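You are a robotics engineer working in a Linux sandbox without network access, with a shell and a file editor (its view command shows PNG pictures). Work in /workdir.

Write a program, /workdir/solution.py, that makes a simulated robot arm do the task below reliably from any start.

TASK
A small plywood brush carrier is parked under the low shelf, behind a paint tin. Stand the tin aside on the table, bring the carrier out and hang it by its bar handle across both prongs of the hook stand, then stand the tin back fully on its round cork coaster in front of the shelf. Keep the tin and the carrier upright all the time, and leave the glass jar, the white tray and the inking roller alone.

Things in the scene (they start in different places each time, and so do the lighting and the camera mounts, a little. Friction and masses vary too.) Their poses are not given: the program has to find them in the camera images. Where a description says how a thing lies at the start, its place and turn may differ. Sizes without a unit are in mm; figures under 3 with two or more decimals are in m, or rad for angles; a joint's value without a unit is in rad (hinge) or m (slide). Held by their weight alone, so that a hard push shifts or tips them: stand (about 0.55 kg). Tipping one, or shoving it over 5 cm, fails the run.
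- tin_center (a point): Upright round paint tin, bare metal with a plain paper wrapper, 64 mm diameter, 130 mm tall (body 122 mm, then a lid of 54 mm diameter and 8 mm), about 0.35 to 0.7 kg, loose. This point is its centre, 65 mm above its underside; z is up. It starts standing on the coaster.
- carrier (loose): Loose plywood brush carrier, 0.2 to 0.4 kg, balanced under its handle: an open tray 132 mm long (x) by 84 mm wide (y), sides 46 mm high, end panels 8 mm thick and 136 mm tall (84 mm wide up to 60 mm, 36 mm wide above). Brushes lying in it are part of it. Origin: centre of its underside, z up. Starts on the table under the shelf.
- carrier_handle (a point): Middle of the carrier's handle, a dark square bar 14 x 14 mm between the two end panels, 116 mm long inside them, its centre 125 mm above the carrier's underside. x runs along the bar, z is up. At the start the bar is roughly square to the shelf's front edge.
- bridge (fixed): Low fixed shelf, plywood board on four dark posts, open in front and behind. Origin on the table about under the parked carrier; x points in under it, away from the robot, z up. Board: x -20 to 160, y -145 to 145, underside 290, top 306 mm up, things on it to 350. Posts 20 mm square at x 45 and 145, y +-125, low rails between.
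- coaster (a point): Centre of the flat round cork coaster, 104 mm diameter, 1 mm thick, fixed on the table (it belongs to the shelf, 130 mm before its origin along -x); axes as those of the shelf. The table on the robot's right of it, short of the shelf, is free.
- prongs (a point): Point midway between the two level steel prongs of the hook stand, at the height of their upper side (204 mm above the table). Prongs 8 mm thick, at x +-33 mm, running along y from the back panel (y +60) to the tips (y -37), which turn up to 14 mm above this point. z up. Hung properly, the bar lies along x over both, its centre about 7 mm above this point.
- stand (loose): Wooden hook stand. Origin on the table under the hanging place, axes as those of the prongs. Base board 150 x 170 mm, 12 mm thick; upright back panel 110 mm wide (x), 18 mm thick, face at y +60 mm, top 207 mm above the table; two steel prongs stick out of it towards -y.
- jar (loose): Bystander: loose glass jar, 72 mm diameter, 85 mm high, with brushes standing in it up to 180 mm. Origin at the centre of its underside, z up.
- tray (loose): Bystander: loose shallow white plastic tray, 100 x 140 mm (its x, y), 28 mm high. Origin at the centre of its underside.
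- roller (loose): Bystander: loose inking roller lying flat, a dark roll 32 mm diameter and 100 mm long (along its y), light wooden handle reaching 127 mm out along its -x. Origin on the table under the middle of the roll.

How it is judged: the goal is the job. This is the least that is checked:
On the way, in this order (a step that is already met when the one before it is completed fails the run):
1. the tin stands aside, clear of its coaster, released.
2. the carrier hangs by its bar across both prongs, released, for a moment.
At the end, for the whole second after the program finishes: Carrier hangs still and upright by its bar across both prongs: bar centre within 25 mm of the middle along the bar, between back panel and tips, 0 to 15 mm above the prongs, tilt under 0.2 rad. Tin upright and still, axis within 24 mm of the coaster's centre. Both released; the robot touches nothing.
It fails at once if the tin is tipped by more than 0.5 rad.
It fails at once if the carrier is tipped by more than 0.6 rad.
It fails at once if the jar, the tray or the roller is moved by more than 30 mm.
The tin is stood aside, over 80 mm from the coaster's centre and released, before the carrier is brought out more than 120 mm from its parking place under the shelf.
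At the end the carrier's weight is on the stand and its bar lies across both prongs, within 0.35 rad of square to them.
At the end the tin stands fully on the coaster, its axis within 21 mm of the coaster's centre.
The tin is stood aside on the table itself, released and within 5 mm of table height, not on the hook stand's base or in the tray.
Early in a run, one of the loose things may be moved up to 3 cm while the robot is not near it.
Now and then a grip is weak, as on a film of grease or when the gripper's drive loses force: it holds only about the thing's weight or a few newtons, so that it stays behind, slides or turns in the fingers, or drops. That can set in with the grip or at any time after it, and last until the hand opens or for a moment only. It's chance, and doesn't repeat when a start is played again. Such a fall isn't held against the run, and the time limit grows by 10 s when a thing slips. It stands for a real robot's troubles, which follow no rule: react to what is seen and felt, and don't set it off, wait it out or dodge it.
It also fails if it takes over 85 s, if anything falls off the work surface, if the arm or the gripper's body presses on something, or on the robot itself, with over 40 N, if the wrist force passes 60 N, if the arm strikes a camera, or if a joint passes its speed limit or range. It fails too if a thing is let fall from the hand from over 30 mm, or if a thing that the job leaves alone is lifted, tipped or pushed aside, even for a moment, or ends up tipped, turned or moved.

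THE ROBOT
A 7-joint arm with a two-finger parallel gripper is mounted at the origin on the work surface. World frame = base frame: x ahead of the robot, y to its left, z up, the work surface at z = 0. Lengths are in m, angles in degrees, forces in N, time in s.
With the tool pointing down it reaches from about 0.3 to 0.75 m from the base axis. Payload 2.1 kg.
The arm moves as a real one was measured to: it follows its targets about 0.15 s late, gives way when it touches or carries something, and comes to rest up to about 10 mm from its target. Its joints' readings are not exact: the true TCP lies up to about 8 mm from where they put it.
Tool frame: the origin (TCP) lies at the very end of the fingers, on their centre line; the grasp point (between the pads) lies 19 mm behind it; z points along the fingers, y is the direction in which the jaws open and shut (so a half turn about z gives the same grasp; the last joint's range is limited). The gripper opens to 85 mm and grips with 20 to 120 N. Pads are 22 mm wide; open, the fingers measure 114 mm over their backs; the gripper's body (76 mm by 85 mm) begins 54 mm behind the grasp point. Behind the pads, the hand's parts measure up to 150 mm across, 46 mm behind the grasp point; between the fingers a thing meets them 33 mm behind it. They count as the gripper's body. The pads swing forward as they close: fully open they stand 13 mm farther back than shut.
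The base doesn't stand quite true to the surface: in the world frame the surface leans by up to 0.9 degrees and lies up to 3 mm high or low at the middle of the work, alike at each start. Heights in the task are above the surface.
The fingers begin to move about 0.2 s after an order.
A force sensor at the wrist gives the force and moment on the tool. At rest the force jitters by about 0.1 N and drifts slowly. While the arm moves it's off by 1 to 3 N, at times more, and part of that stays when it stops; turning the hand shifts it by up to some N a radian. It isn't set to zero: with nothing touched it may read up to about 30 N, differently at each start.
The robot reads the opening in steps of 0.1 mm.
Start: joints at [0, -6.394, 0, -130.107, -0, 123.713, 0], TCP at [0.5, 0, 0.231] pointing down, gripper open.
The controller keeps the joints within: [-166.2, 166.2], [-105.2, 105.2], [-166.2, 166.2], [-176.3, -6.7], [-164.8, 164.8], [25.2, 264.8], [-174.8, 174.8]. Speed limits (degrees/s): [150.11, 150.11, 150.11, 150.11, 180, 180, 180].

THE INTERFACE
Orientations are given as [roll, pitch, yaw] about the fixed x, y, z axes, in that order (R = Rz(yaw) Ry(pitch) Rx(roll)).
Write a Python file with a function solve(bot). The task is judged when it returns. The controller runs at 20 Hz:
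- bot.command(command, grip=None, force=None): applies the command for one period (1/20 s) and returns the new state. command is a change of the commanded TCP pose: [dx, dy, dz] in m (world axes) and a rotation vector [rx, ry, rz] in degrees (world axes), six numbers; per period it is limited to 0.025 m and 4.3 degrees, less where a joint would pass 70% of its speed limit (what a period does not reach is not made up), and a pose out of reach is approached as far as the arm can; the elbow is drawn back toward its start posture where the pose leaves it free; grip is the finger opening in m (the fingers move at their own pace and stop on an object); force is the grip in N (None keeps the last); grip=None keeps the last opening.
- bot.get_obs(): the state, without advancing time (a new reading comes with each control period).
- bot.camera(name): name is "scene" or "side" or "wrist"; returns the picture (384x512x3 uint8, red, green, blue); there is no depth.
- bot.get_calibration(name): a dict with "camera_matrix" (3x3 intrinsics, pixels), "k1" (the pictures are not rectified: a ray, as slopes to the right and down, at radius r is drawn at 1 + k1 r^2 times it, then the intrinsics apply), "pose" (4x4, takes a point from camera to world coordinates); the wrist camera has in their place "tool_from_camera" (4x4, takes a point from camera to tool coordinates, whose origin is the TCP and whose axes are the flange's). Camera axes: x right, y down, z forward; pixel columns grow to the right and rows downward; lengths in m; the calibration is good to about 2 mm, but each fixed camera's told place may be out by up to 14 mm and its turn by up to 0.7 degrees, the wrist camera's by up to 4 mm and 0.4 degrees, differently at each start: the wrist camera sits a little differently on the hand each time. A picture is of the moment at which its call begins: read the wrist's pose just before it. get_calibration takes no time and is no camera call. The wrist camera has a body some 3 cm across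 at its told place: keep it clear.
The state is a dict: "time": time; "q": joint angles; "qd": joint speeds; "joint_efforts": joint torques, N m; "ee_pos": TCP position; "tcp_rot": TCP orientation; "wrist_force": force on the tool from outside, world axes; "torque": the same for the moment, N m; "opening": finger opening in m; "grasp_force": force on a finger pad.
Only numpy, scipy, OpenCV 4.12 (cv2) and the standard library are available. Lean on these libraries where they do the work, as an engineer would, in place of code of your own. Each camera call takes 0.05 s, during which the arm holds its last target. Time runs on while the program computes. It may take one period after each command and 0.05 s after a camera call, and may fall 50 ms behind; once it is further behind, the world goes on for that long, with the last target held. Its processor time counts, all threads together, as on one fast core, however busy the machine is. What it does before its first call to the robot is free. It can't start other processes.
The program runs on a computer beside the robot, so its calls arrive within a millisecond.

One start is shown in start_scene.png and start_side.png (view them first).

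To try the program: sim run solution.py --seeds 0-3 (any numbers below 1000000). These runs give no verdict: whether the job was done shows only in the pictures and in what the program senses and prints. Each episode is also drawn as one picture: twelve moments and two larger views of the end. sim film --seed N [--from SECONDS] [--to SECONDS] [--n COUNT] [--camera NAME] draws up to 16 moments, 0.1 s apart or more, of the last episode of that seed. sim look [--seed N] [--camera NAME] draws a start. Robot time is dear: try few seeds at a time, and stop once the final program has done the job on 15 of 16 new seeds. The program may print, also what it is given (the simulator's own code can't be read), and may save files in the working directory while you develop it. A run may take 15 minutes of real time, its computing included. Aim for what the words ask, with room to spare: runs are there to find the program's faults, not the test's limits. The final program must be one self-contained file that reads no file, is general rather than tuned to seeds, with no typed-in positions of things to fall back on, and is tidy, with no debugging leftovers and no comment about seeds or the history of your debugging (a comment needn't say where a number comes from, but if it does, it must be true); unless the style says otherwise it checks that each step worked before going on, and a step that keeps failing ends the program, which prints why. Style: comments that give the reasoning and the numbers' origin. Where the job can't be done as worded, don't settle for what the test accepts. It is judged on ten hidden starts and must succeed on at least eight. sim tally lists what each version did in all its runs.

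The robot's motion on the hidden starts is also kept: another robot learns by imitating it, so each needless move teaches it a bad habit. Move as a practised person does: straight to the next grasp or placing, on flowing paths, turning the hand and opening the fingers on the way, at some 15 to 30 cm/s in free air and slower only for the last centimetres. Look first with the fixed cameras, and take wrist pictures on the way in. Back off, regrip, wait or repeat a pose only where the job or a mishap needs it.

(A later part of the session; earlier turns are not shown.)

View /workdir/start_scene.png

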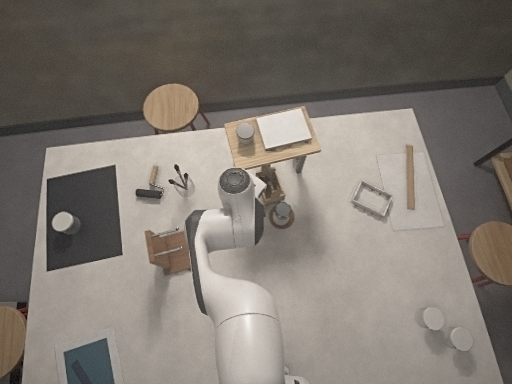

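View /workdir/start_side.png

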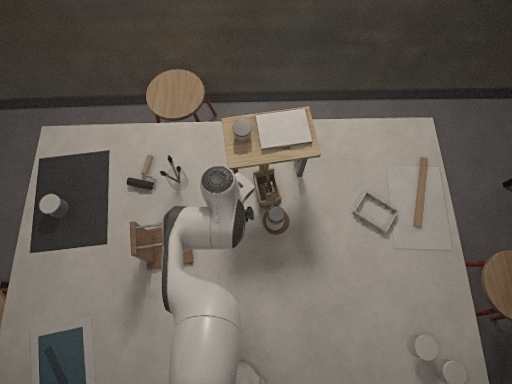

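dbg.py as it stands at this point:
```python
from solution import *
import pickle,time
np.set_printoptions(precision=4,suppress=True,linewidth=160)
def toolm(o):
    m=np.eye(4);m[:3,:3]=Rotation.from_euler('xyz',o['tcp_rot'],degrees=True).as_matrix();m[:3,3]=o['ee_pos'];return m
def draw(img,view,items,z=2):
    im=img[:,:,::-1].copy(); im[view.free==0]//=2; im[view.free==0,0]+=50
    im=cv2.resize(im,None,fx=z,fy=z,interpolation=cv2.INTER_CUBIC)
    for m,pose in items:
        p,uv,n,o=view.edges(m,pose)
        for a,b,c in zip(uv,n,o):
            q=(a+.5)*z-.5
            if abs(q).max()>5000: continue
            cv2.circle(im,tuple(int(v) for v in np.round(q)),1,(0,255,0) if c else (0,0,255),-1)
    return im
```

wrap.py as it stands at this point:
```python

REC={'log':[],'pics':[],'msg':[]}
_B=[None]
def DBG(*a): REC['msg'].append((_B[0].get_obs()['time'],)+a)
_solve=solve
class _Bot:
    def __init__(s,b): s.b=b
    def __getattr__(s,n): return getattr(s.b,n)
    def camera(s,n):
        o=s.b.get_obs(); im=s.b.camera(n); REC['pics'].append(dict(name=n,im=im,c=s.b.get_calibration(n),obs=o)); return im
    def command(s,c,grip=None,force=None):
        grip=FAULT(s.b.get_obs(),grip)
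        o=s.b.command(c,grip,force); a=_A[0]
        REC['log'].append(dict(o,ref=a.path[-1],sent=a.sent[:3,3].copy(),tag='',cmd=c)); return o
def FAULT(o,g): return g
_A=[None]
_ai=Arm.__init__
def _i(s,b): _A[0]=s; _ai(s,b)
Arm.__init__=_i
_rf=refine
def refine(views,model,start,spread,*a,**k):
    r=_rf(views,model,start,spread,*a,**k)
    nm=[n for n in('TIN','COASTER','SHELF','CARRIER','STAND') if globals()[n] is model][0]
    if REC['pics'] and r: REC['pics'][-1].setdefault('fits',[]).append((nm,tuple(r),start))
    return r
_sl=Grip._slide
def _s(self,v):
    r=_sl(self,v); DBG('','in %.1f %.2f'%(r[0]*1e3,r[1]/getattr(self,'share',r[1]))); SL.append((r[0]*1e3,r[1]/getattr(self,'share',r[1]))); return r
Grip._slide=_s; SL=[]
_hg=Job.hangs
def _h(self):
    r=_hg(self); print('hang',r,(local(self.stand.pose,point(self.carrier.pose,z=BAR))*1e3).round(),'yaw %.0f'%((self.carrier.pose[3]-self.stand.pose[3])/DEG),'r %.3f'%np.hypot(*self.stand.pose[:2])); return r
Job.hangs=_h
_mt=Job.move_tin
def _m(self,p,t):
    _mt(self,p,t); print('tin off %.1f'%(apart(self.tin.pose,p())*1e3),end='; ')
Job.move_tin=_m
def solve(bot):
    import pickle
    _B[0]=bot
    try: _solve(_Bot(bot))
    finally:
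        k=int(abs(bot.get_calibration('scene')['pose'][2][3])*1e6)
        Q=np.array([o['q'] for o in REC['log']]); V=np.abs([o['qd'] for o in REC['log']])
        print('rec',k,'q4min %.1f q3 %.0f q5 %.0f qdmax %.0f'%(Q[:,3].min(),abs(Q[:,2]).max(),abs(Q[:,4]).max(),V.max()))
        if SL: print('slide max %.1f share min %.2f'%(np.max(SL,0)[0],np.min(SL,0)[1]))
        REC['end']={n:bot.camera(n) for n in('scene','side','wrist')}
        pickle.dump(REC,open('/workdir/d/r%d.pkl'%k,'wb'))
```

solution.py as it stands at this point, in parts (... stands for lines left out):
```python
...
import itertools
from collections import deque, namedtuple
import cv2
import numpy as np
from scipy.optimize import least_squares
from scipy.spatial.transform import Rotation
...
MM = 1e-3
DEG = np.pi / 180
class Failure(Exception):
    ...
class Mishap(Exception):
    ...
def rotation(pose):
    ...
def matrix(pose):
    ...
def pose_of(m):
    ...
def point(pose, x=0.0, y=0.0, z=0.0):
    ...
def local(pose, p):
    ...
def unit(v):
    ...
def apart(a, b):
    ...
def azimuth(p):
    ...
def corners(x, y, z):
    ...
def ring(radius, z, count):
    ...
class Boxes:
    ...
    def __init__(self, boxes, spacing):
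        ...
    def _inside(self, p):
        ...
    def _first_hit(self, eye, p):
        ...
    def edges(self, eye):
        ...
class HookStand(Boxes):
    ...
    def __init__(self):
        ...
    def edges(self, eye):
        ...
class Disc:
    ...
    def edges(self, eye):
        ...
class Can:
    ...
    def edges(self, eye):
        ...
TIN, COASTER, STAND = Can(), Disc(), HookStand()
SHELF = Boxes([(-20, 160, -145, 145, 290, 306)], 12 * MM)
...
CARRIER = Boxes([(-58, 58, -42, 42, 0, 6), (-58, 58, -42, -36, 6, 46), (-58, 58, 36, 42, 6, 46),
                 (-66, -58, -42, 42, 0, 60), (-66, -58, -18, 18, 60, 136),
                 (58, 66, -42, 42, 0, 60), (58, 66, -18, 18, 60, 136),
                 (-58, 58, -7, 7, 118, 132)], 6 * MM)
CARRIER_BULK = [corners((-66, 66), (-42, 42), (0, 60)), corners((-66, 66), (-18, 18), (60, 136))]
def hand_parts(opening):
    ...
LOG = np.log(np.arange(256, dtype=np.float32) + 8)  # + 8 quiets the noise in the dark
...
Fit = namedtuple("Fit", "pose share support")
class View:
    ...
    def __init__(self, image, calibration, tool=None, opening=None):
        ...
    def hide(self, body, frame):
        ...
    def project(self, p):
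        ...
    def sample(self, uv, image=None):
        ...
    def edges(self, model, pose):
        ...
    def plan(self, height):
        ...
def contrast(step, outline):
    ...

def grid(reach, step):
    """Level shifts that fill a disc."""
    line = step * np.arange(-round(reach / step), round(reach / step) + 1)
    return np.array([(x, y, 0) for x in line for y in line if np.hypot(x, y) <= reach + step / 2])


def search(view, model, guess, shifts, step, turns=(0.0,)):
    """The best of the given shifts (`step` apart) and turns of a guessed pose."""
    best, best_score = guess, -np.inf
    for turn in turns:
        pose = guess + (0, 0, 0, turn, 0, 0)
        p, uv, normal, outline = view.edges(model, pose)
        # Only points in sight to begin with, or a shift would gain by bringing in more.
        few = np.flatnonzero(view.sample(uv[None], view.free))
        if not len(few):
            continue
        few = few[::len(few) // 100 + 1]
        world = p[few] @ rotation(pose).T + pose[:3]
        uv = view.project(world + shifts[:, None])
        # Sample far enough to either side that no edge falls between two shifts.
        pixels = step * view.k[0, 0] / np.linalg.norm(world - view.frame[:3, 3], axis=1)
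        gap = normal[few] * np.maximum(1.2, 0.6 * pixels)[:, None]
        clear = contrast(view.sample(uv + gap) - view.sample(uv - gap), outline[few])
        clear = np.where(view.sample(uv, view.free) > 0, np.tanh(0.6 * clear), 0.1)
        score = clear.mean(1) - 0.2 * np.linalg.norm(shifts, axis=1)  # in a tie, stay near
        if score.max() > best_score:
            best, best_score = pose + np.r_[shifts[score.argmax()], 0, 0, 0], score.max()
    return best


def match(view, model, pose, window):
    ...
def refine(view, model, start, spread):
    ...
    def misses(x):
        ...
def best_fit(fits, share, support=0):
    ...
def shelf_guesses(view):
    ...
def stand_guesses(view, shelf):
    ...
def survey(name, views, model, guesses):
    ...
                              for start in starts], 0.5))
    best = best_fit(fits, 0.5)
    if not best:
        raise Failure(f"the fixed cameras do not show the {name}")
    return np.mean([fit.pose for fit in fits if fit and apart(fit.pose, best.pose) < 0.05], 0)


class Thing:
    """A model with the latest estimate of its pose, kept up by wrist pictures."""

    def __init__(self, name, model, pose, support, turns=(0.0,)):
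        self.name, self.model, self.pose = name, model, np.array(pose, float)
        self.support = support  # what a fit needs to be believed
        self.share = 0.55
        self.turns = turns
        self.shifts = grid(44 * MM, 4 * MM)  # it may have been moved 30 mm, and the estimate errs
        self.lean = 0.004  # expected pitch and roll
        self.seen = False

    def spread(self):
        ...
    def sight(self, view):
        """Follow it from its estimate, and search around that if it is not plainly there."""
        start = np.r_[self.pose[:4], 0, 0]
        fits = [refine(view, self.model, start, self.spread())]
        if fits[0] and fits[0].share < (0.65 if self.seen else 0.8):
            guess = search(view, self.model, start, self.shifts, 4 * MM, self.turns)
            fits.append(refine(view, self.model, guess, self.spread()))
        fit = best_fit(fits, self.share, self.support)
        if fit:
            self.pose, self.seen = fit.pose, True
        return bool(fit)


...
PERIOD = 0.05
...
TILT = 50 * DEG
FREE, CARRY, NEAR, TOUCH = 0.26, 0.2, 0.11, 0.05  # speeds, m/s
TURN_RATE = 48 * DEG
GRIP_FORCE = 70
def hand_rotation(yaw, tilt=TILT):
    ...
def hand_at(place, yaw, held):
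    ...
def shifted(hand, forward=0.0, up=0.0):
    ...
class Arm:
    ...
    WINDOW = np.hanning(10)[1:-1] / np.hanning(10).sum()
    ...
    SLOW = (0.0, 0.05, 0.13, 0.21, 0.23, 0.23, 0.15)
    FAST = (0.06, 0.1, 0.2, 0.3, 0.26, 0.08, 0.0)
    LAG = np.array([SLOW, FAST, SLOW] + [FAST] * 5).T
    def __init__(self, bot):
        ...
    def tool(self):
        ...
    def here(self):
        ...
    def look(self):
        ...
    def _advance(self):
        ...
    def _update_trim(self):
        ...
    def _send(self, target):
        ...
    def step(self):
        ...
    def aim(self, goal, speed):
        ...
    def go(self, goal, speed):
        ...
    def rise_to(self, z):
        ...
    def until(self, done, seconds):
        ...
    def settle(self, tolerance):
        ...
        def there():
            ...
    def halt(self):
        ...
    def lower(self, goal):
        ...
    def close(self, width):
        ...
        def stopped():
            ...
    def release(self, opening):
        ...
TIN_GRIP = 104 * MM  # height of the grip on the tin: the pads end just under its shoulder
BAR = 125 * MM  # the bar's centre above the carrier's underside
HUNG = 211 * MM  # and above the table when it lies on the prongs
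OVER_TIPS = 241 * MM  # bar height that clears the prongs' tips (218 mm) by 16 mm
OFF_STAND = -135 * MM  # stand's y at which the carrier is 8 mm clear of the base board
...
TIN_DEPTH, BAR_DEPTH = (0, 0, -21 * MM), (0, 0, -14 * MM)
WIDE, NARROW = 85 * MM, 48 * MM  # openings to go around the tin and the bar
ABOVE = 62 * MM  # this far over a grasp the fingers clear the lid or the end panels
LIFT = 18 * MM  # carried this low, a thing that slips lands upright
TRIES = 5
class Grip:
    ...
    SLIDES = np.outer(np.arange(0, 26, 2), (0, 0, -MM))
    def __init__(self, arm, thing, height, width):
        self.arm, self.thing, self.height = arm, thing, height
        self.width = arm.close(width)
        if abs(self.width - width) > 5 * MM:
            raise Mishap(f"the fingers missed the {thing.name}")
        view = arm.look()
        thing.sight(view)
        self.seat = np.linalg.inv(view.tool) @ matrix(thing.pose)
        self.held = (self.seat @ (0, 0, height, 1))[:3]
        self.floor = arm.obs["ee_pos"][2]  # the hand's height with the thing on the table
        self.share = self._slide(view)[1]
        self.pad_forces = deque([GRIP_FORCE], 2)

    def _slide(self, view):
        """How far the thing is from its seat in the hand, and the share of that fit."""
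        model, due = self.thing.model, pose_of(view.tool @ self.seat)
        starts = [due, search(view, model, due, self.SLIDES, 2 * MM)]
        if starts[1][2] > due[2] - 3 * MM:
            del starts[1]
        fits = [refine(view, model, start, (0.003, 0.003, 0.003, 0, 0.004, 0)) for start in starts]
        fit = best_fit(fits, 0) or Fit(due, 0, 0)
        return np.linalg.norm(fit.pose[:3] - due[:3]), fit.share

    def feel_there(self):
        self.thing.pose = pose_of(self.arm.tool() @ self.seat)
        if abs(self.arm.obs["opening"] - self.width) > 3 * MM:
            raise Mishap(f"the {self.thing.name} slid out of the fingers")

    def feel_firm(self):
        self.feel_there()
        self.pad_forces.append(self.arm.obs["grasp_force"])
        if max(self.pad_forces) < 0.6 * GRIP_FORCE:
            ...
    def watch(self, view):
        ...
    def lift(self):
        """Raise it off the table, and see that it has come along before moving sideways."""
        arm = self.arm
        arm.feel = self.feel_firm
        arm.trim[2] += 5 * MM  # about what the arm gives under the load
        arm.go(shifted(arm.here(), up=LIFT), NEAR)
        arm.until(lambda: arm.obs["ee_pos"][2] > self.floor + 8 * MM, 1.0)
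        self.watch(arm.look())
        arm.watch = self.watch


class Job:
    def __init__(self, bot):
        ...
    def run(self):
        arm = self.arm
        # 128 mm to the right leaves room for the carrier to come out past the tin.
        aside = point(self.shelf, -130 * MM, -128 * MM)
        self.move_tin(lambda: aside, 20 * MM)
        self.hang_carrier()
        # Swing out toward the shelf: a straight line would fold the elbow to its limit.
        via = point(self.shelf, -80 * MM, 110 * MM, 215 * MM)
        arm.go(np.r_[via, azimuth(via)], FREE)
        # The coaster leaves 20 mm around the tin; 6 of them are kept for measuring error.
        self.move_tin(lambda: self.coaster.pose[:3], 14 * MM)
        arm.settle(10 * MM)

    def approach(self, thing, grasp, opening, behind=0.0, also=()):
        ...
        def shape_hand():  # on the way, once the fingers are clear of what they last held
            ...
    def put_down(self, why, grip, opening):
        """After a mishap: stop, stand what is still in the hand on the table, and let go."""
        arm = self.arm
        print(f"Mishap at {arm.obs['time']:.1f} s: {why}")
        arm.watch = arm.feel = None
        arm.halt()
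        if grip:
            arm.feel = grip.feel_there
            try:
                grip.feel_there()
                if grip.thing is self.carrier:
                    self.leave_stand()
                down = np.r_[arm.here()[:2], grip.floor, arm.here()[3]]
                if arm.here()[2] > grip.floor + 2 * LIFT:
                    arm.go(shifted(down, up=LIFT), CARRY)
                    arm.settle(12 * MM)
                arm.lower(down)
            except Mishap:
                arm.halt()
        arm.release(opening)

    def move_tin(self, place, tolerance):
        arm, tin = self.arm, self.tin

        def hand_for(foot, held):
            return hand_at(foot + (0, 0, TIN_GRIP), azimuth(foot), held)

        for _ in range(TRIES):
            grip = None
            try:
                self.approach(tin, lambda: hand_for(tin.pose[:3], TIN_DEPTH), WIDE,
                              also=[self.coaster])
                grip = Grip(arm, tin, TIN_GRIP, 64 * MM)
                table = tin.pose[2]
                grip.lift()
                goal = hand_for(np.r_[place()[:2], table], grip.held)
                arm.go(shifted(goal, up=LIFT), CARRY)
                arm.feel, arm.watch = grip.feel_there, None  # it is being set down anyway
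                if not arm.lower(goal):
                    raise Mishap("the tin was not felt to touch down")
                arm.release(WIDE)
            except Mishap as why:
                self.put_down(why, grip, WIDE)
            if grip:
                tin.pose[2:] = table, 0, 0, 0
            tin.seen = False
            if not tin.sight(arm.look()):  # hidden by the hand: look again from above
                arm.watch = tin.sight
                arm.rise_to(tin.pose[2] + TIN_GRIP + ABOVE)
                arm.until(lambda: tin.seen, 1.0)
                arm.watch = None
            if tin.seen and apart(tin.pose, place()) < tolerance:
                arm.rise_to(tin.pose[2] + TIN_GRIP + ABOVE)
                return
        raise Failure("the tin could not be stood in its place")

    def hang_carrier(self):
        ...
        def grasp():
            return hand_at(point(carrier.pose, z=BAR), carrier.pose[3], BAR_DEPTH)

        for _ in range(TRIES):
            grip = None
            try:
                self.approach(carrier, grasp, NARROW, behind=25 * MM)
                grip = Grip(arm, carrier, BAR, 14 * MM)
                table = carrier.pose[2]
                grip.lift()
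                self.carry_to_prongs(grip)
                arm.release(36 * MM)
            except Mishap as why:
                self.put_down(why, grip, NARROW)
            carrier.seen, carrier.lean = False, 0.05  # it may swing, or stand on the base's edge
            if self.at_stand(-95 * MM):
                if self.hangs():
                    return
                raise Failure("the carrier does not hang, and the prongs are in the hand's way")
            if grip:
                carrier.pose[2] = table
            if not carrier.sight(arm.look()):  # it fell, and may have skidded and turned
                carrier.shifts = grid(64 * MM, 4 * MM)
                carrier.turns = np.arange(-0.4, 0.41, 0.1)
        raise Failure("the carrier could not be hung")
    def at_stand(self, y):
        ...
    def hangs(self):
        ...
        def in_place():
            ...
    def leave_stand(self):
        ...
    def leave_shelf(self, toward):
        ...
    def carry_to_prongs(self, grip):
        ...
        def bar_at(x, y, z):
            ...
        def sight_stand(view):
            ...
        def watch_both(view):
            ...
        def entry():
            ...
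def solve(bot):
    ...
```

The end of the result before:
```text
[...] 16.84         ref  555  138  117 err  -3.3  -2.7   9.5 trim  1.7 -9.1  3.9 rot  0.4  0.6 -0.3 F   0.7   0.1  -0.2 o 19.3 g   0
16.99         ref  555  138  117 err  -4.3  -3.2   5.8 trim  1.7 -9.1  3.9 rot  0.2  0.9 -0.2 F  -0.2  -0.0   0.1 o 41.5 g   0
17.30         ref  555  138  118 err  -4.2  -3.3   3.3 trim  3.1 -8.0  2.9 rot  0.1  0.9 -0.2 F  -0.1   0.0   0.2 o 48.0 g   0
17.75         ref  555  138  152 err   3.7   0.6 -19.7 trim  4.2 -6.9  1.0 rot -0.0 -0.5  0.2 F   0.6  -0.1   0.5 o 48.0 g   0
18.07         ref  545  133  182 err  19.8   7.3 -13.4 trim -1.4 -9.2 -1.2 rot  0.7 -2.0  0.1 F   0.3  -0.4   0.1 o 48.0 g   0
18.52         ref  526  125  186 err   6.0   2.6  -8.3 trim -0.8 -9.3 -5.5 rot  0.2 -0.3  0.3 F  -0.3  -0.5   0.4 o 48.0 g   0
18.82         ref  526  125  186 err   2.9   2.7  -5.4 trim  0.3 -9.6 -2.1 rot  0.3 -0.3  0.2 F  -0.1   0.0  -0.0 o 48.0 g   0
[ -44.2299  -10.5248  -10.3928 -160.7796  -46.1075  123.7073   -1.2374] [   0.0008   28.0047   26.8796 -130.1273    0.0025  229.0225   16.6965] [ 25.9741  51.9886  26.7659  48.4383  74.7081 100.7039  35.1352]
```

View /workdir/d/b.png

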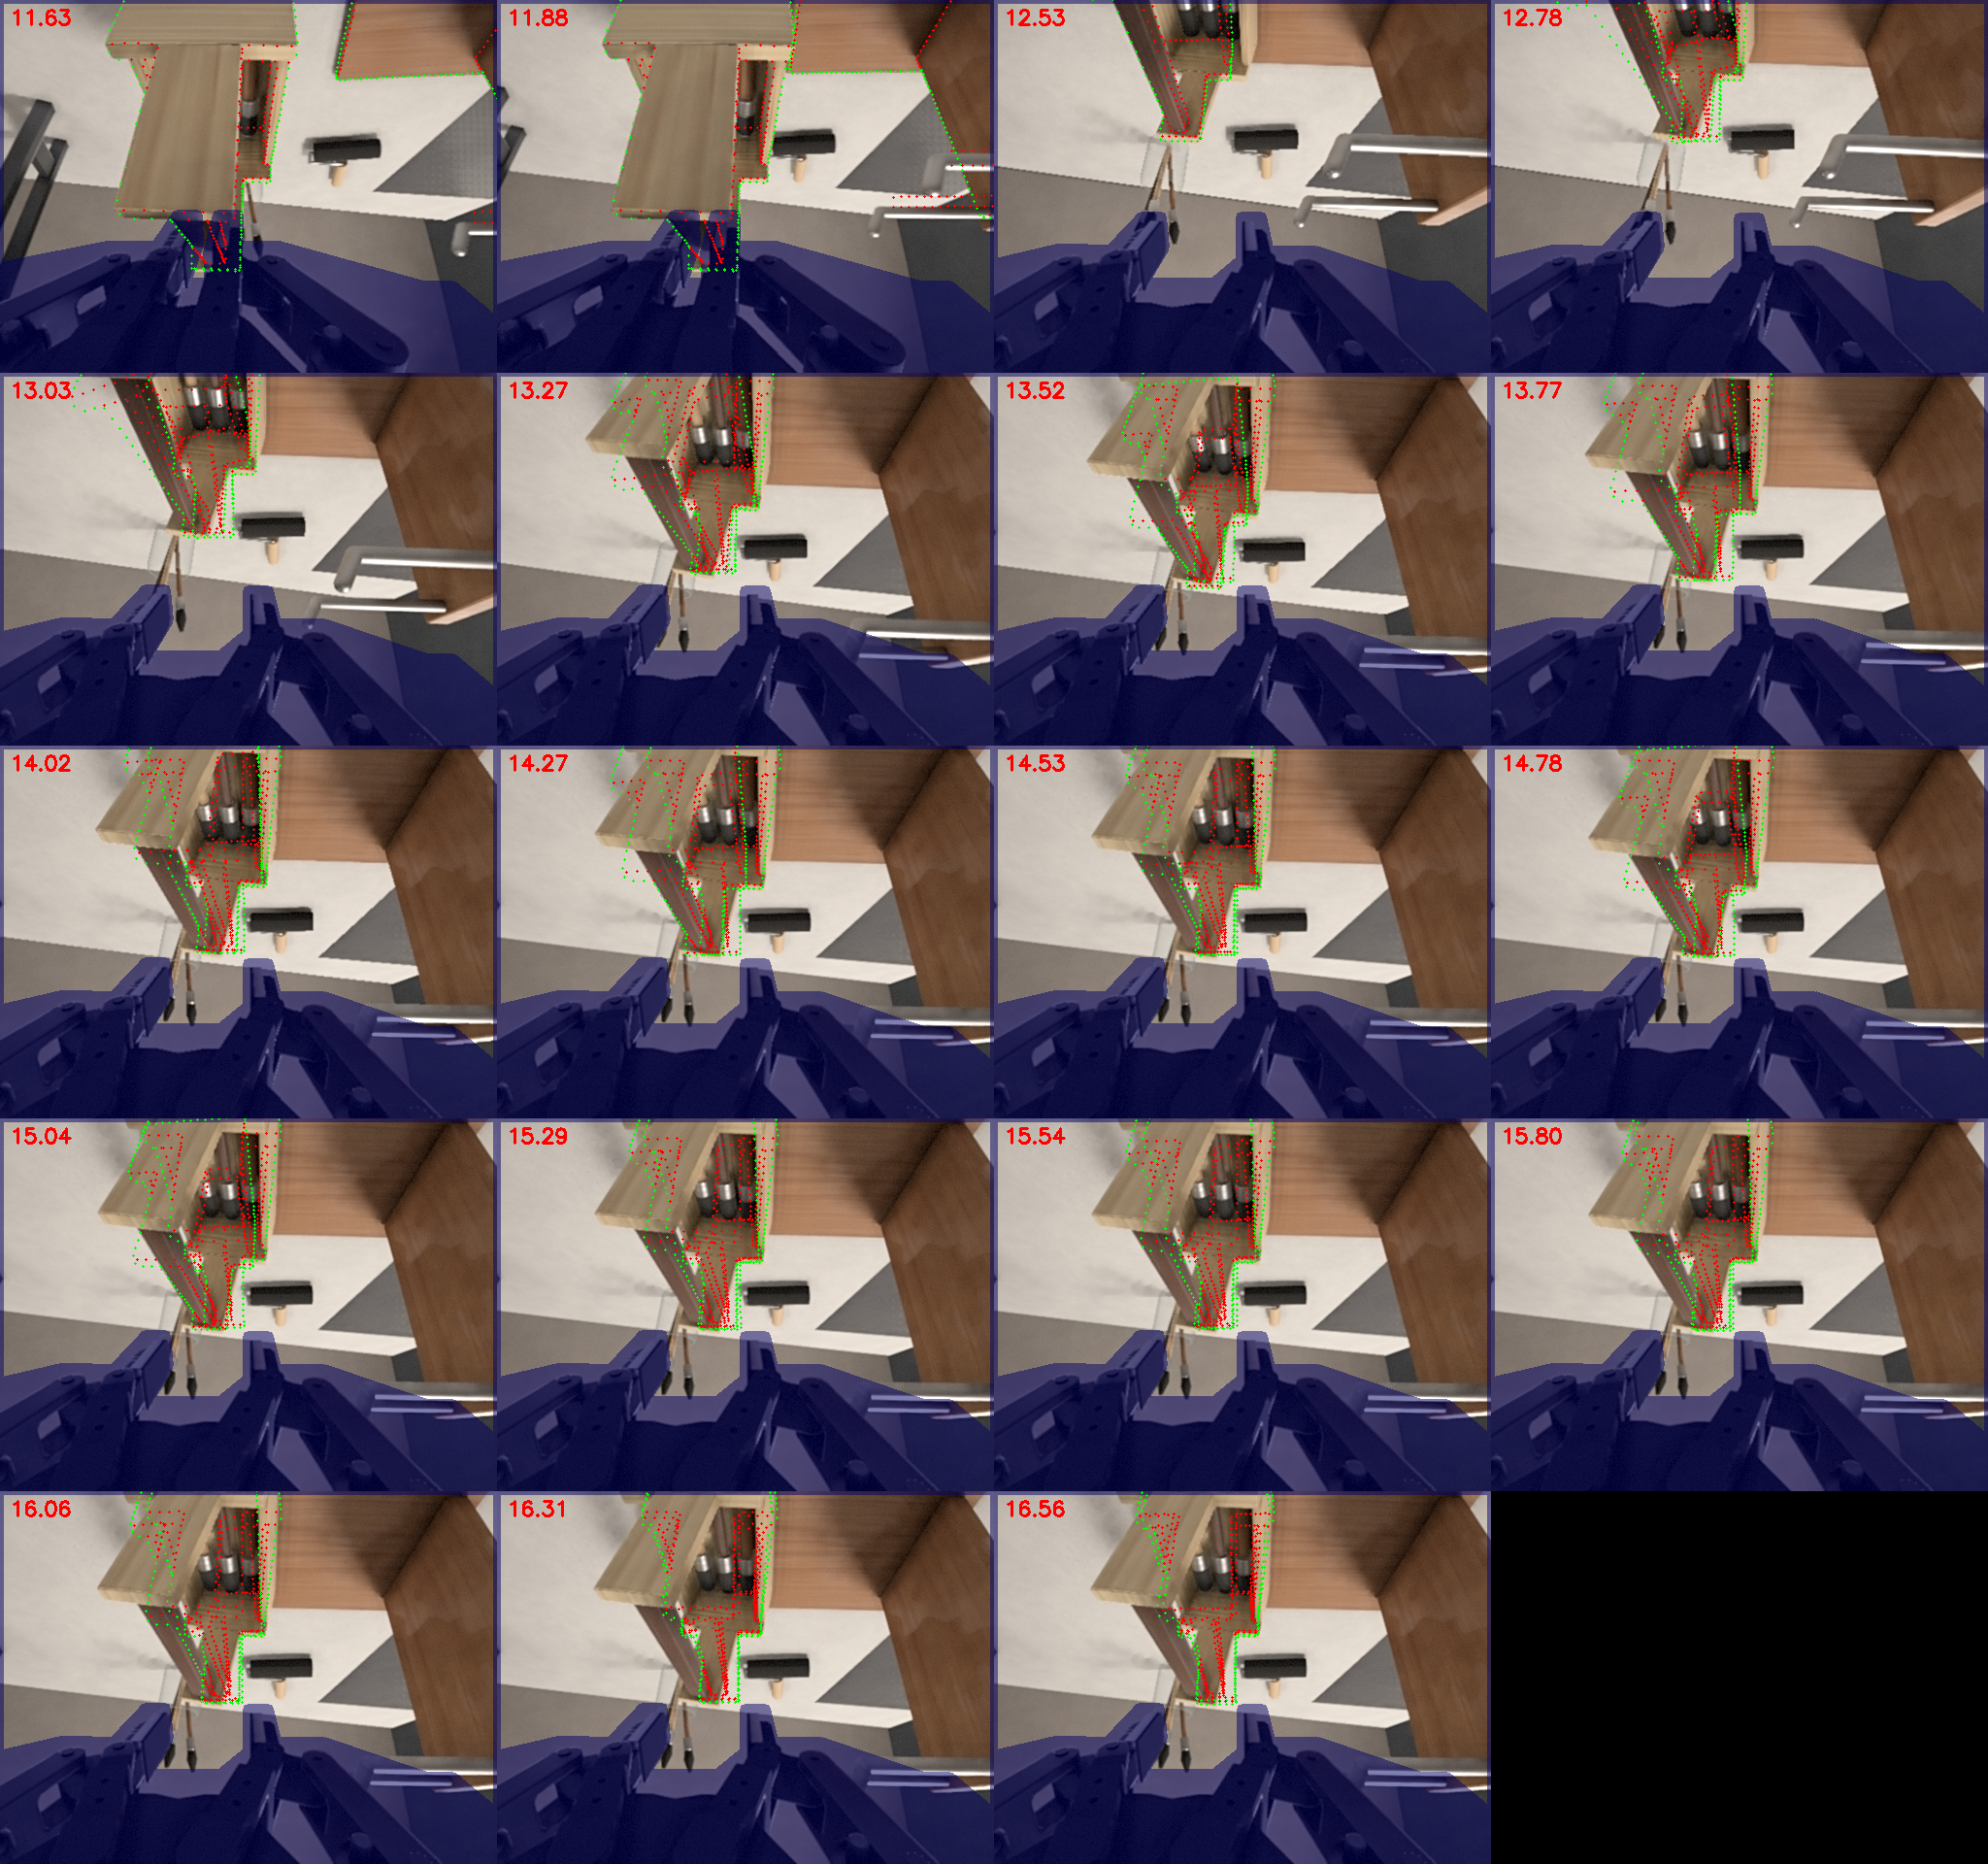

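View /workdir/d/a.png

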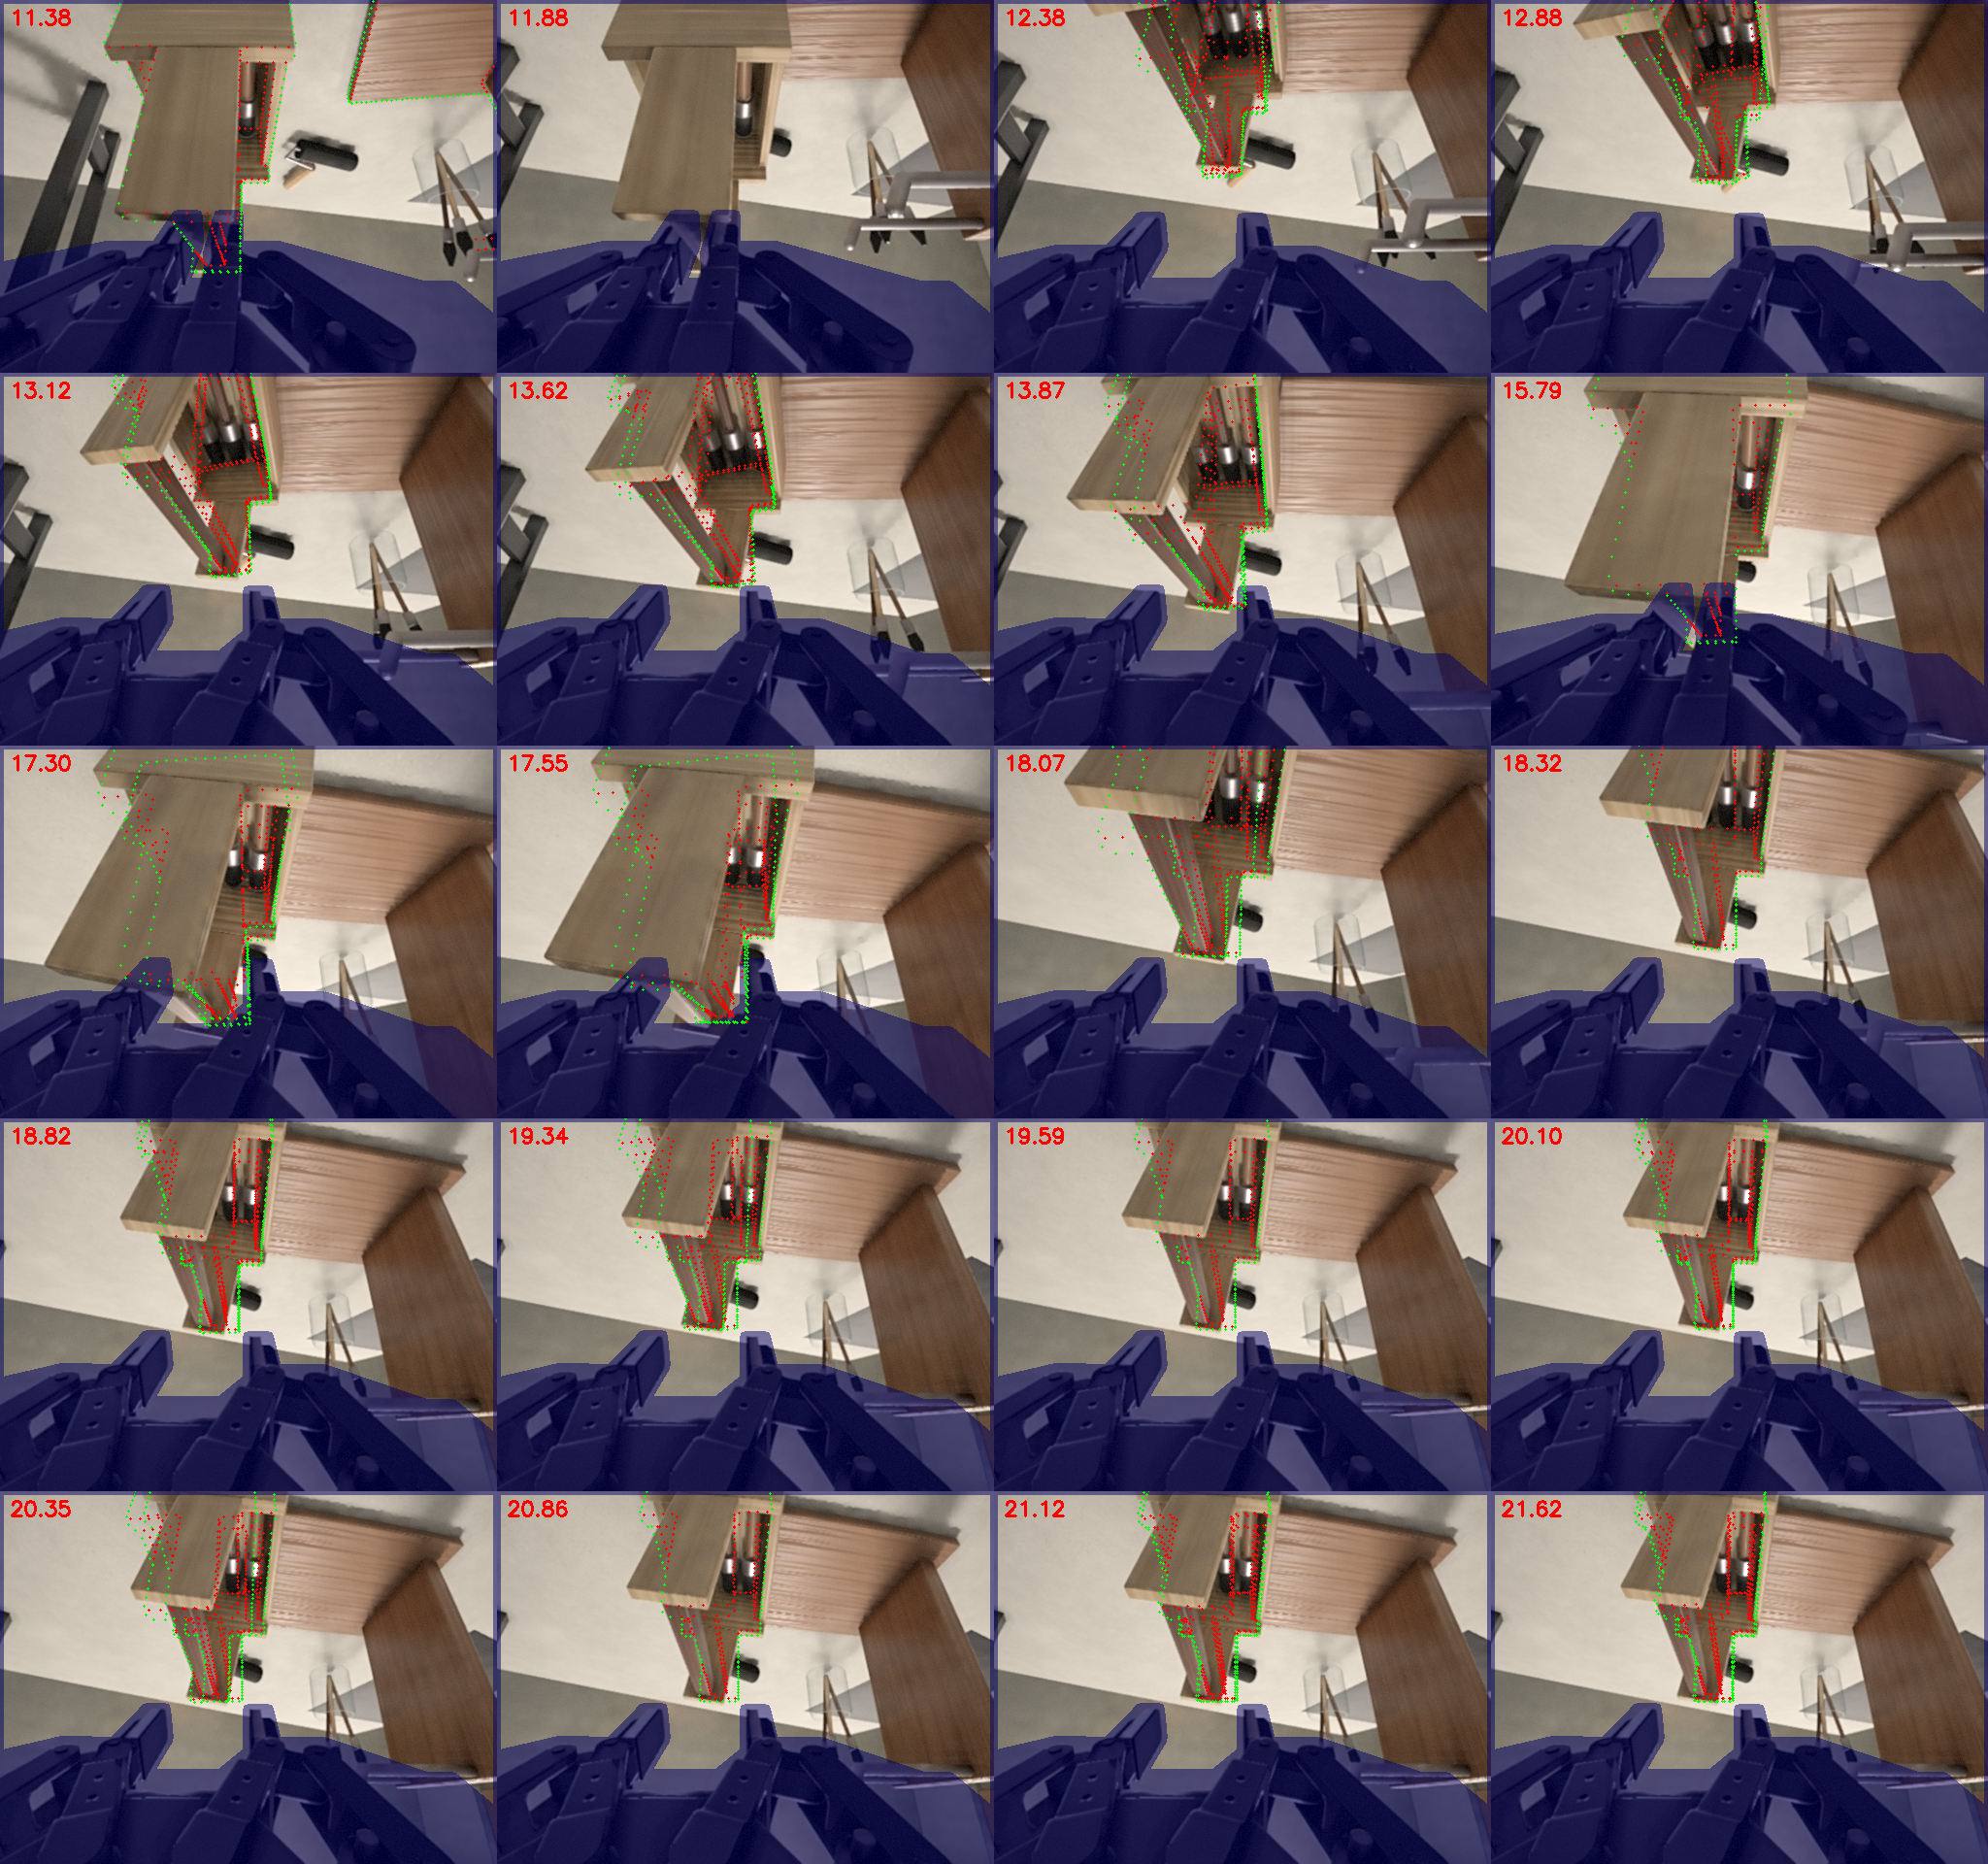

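```bash
cd /workdir; python3 - <<'E'
s=open('solution.py').read()
def rep(a,b):
    global s
    assert a in s,a
    s=s.replace(a,b)
rep('''def search(view, model, guess, shifts, step, turns=(0.0,)):
    """The best of the given shifts (`step` apart) and turns of a guessed pose."""
    best, best_score = guess, -np.inf
    for turn in turns:
        pose = guess + (0, 0, 0, turn, 0, 0)
''','''def search(view, model, guess, shifts, step, turns=(0.0,), rests=((0.0, 0.0),)):
    """The best of the given shifts (`step` apart), turns and rests (rise, roll) of a guess."""
    best, best_score = guess, -np.inf
    for turn, (rise, roll) in itertools.product(turns, rests):
        pose = guess + (0, 0, rise, turn, 0, roll)
''')
rep('''        self.turns = turns
''','''        self.turns, self.rests = turns, [(0.0, 0.0)]
''')
rep('''        start = np.r_[self.pose[:4], 0, 0]
        fits = [refine(view, self.model, start, self.spread())]
        if fits[0] and fits[0].share < (0.65 if self.seen else 0.8):
            guess = search(view, self.model, start, self.shifts, 4 * MM, self.turns)
''','''        level = np.r_[self.pose[:4], 0, 0]
        start = self.pose if abs(self.pose[5]) > ASKEW else level
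        fits = [refine(view, self.model, start, self.spread())]
        if fits[0] and fits[0].share < (0.65 if self.seen else 0.8):
            guess = search(view, self.model, level, self.shifts, 4 * MM, self.turns, self.rests)
''')
rep('''class Thing:
''','''ASKEW = 4 * DEG  # more roll than the table's lean and the arm's errors can explain


class Thing:
''')
rep('''        view = arm.look()
        thing.sight(view)
        self.seat = np.linalg.inv(view.tool) @ matrix(thing.pose)
        self.held = (self.seat @ (0, 0, height, 1))[:3]
        self.floor = arm.obs["ee_pos"][2]  # the hand's height with the thing on the table
        self.share = self._slide(view)[1]
        self.pad_forces = deque([GRIP_FORCE], 2)
''','''        self.floor = arm.obs["ee_pos"][2]  # the hand's height with the thing on the table
        self.askew = abs(thing.pose[5]) > ASKEW
        self.pad_forces = deque([GRIP_FORCE], 2)
        self._find_seat()

    def _find_seat(self):
        view = self.arm.look()
        self.thing.sight(view)
        self.seat = np.linalg.inv(view.tool) @ matrix(self.thing.pose)
        self.held = (self.seat @ (0, 0, self.height, 1))[:3]
        self.share = self._slide(view)[1]
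''')
rep('''        self.watch(arm.look())
        arm.watch = self.watch
''','''        if self.askew:  # the pads square it as it comes free
            arm.settle(4 * MM)
            pose = self.thing.pose
            self.thing.pose = np.r_[point(pose, z=self.height) - (0, 0, self.height), pose[3], 0, 0]
            self._find_seat()
        else:
            self.watch(arm.look())
        arm.watch = self.watch
''')
rep('''            except Mishap:
                arm.halt()
        arm.release''','''            except Mishap as also:
                if grip.there():
                    raise Failure(f"the {grip.thing.name} cannot be set down: {also}")
                arm.halt()
        arm.release''')
rep('''    def feel_there(self):
        self.thing.pose = pose_of(self.arm.tool() @ self.seat)
        if abs(self.arm.obs["opening"] - self.width) > 3 * MM:
''','''    def there(self):
        return abs(self.arm.obs["opening"] - self.width) < 3 * MM

    def feel_there(self):
        self.thing.pose = pose_of(self.arm.tool() @ self.seat)
        if not self.there():
''')
rep('''                carrier.pose[2] = table
            if not carrier.sight(arm.look()):  # it fell, and may have skidded and turned
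                carrier.shifts = grid(64 * MM, 4 * MM)
                carrier.turns = np.arange(-0.4, 0.41, 0.1)
''','''                carrier.pose[2], carrier.pose[4:] = table, 0
            if self.at_stand(OFF_STAND - 30 * MM):
                # It may have one side up on the 12 mm base board.
                carrier.rests = [(0.0, 0.0), (6 * MM, 9 * DEG), (10 * MM, 14 * DEG)]
            if not carrier.sight(arm.look()):  # it fell, and may have skidded and turned
                carrier.shifts = grid(56 * MM, 4 * MM)
                carrier.turns = np.arange(-0.3, 0.31, 0.1)
''')
rep('''        self.move_tin(lambda: aside, 20 * MM)''','''        self.move_tin(lambda: aside)''')
rep('''        # The coaster leaves 20 mm around the tin; 6 of them are kept for measuring error.
        self.move_tin(lambda: self.coaster.pose[:3], 14 * MM)''','''        self.move_tin(lambda: self.coaster.pose[:3])''')
rep("def move_tin(self, place, tolerance):","def move_tin(self, place):")
rep('''            if tin.seen and apart(tin.pose, place()) < tolerance:''','''            # The coaster leaves 20 mm around the tin; 6 of them are kept for measuring error.
            if tin.seen and apart(tin.pose, place()) < 14 * MM:''')
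open('solution.py','w').write(s)
s=open('wrap.py').read()
rep("def _m(self,p,t):\n    _mt(self,p,t)","def _m(self,p):\n    _mt(self,p)")
open('wrap.py','w').write(s)
E
cat > t8.py <<'E'
from dbg import *
for f,t0,p0 in (('1190120',12.4,(.534,.261,.008,13)),('1191785',12.3,(.559,.141,.006,16))):
    R=pickle.load(open('d/r%s.pkl'%f,'rb'))
    th=Thing('c',CARRIER,np.r_[p0[:3],p0[3]*DEG,0,0],15,(-0.15, -0.05, 0.05, 0.15));th.lean=.05;th.rests=[(0.0, 0.0), (6 * MM, 9 * DEG), (10 * MM, 14 * DEG)]
    for p in [p for p in R['pics'] if p['obs']['time']>t0][:8]:
        v=View(p['im'],p['c'],toolm(p['obs']),p['obs']['opening']);t=time.process_time();ok=th.sight(v);t=time.process_time()-t
        print(ok,np.r_[th.pose[:3]*1e3,th.pose[3:]/DEG].round(),refine(v,CARRIER,th.pose,th.spread()).share.round(2),round(t,3))
        if not ok: th.shifts=grid(.056,.004);th.turns=np.arange(-.3,.31,.1)
E
python3 t8.py
```

```text
True [523. 261.  18.  17.  -0.  10.] 0.7 0.066
True [521. 264.  20.  17.  -0.  12.] 0.79 0.012
True [521. 262.  20.  17.  -0.  10.] 0.62 0.061
True [523. 262.  19.  17.   0.  11.] 0.58 0.058
True [526. 264.  17.  17.  -0.  12.] 0.6 0.06
True [511. 266.  25.  15.  -0.  13.] 0.63 0.061
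True [514. 266.  24.  16.  -1.  12.] 0.65 0.063
True [516. 265.  23.  17.  -1.  12.] 0.77 0.013
True [535. 142.  15.  28.   0.  11.] 0.79 0.062
True [532. 140.  15.  29.   0.  11.] 0.75 0.012
True [532. 140.  16.  29.   0.  10.] 0.75 0.011
True [533. 141.  16.  29.  -0.  10.] 0.73 0.013
True [533. 141.  16.  29.  -0.  11.] 0.73 0.012
True [533. 141.  16.  29.  -0.  11.] 0.72 0.012
True [534. 141.  16.  29.  -0.  11.] 0.72 0.012
True [522. 137.  19.  27.   1.   8.] 0.58 0.058
```

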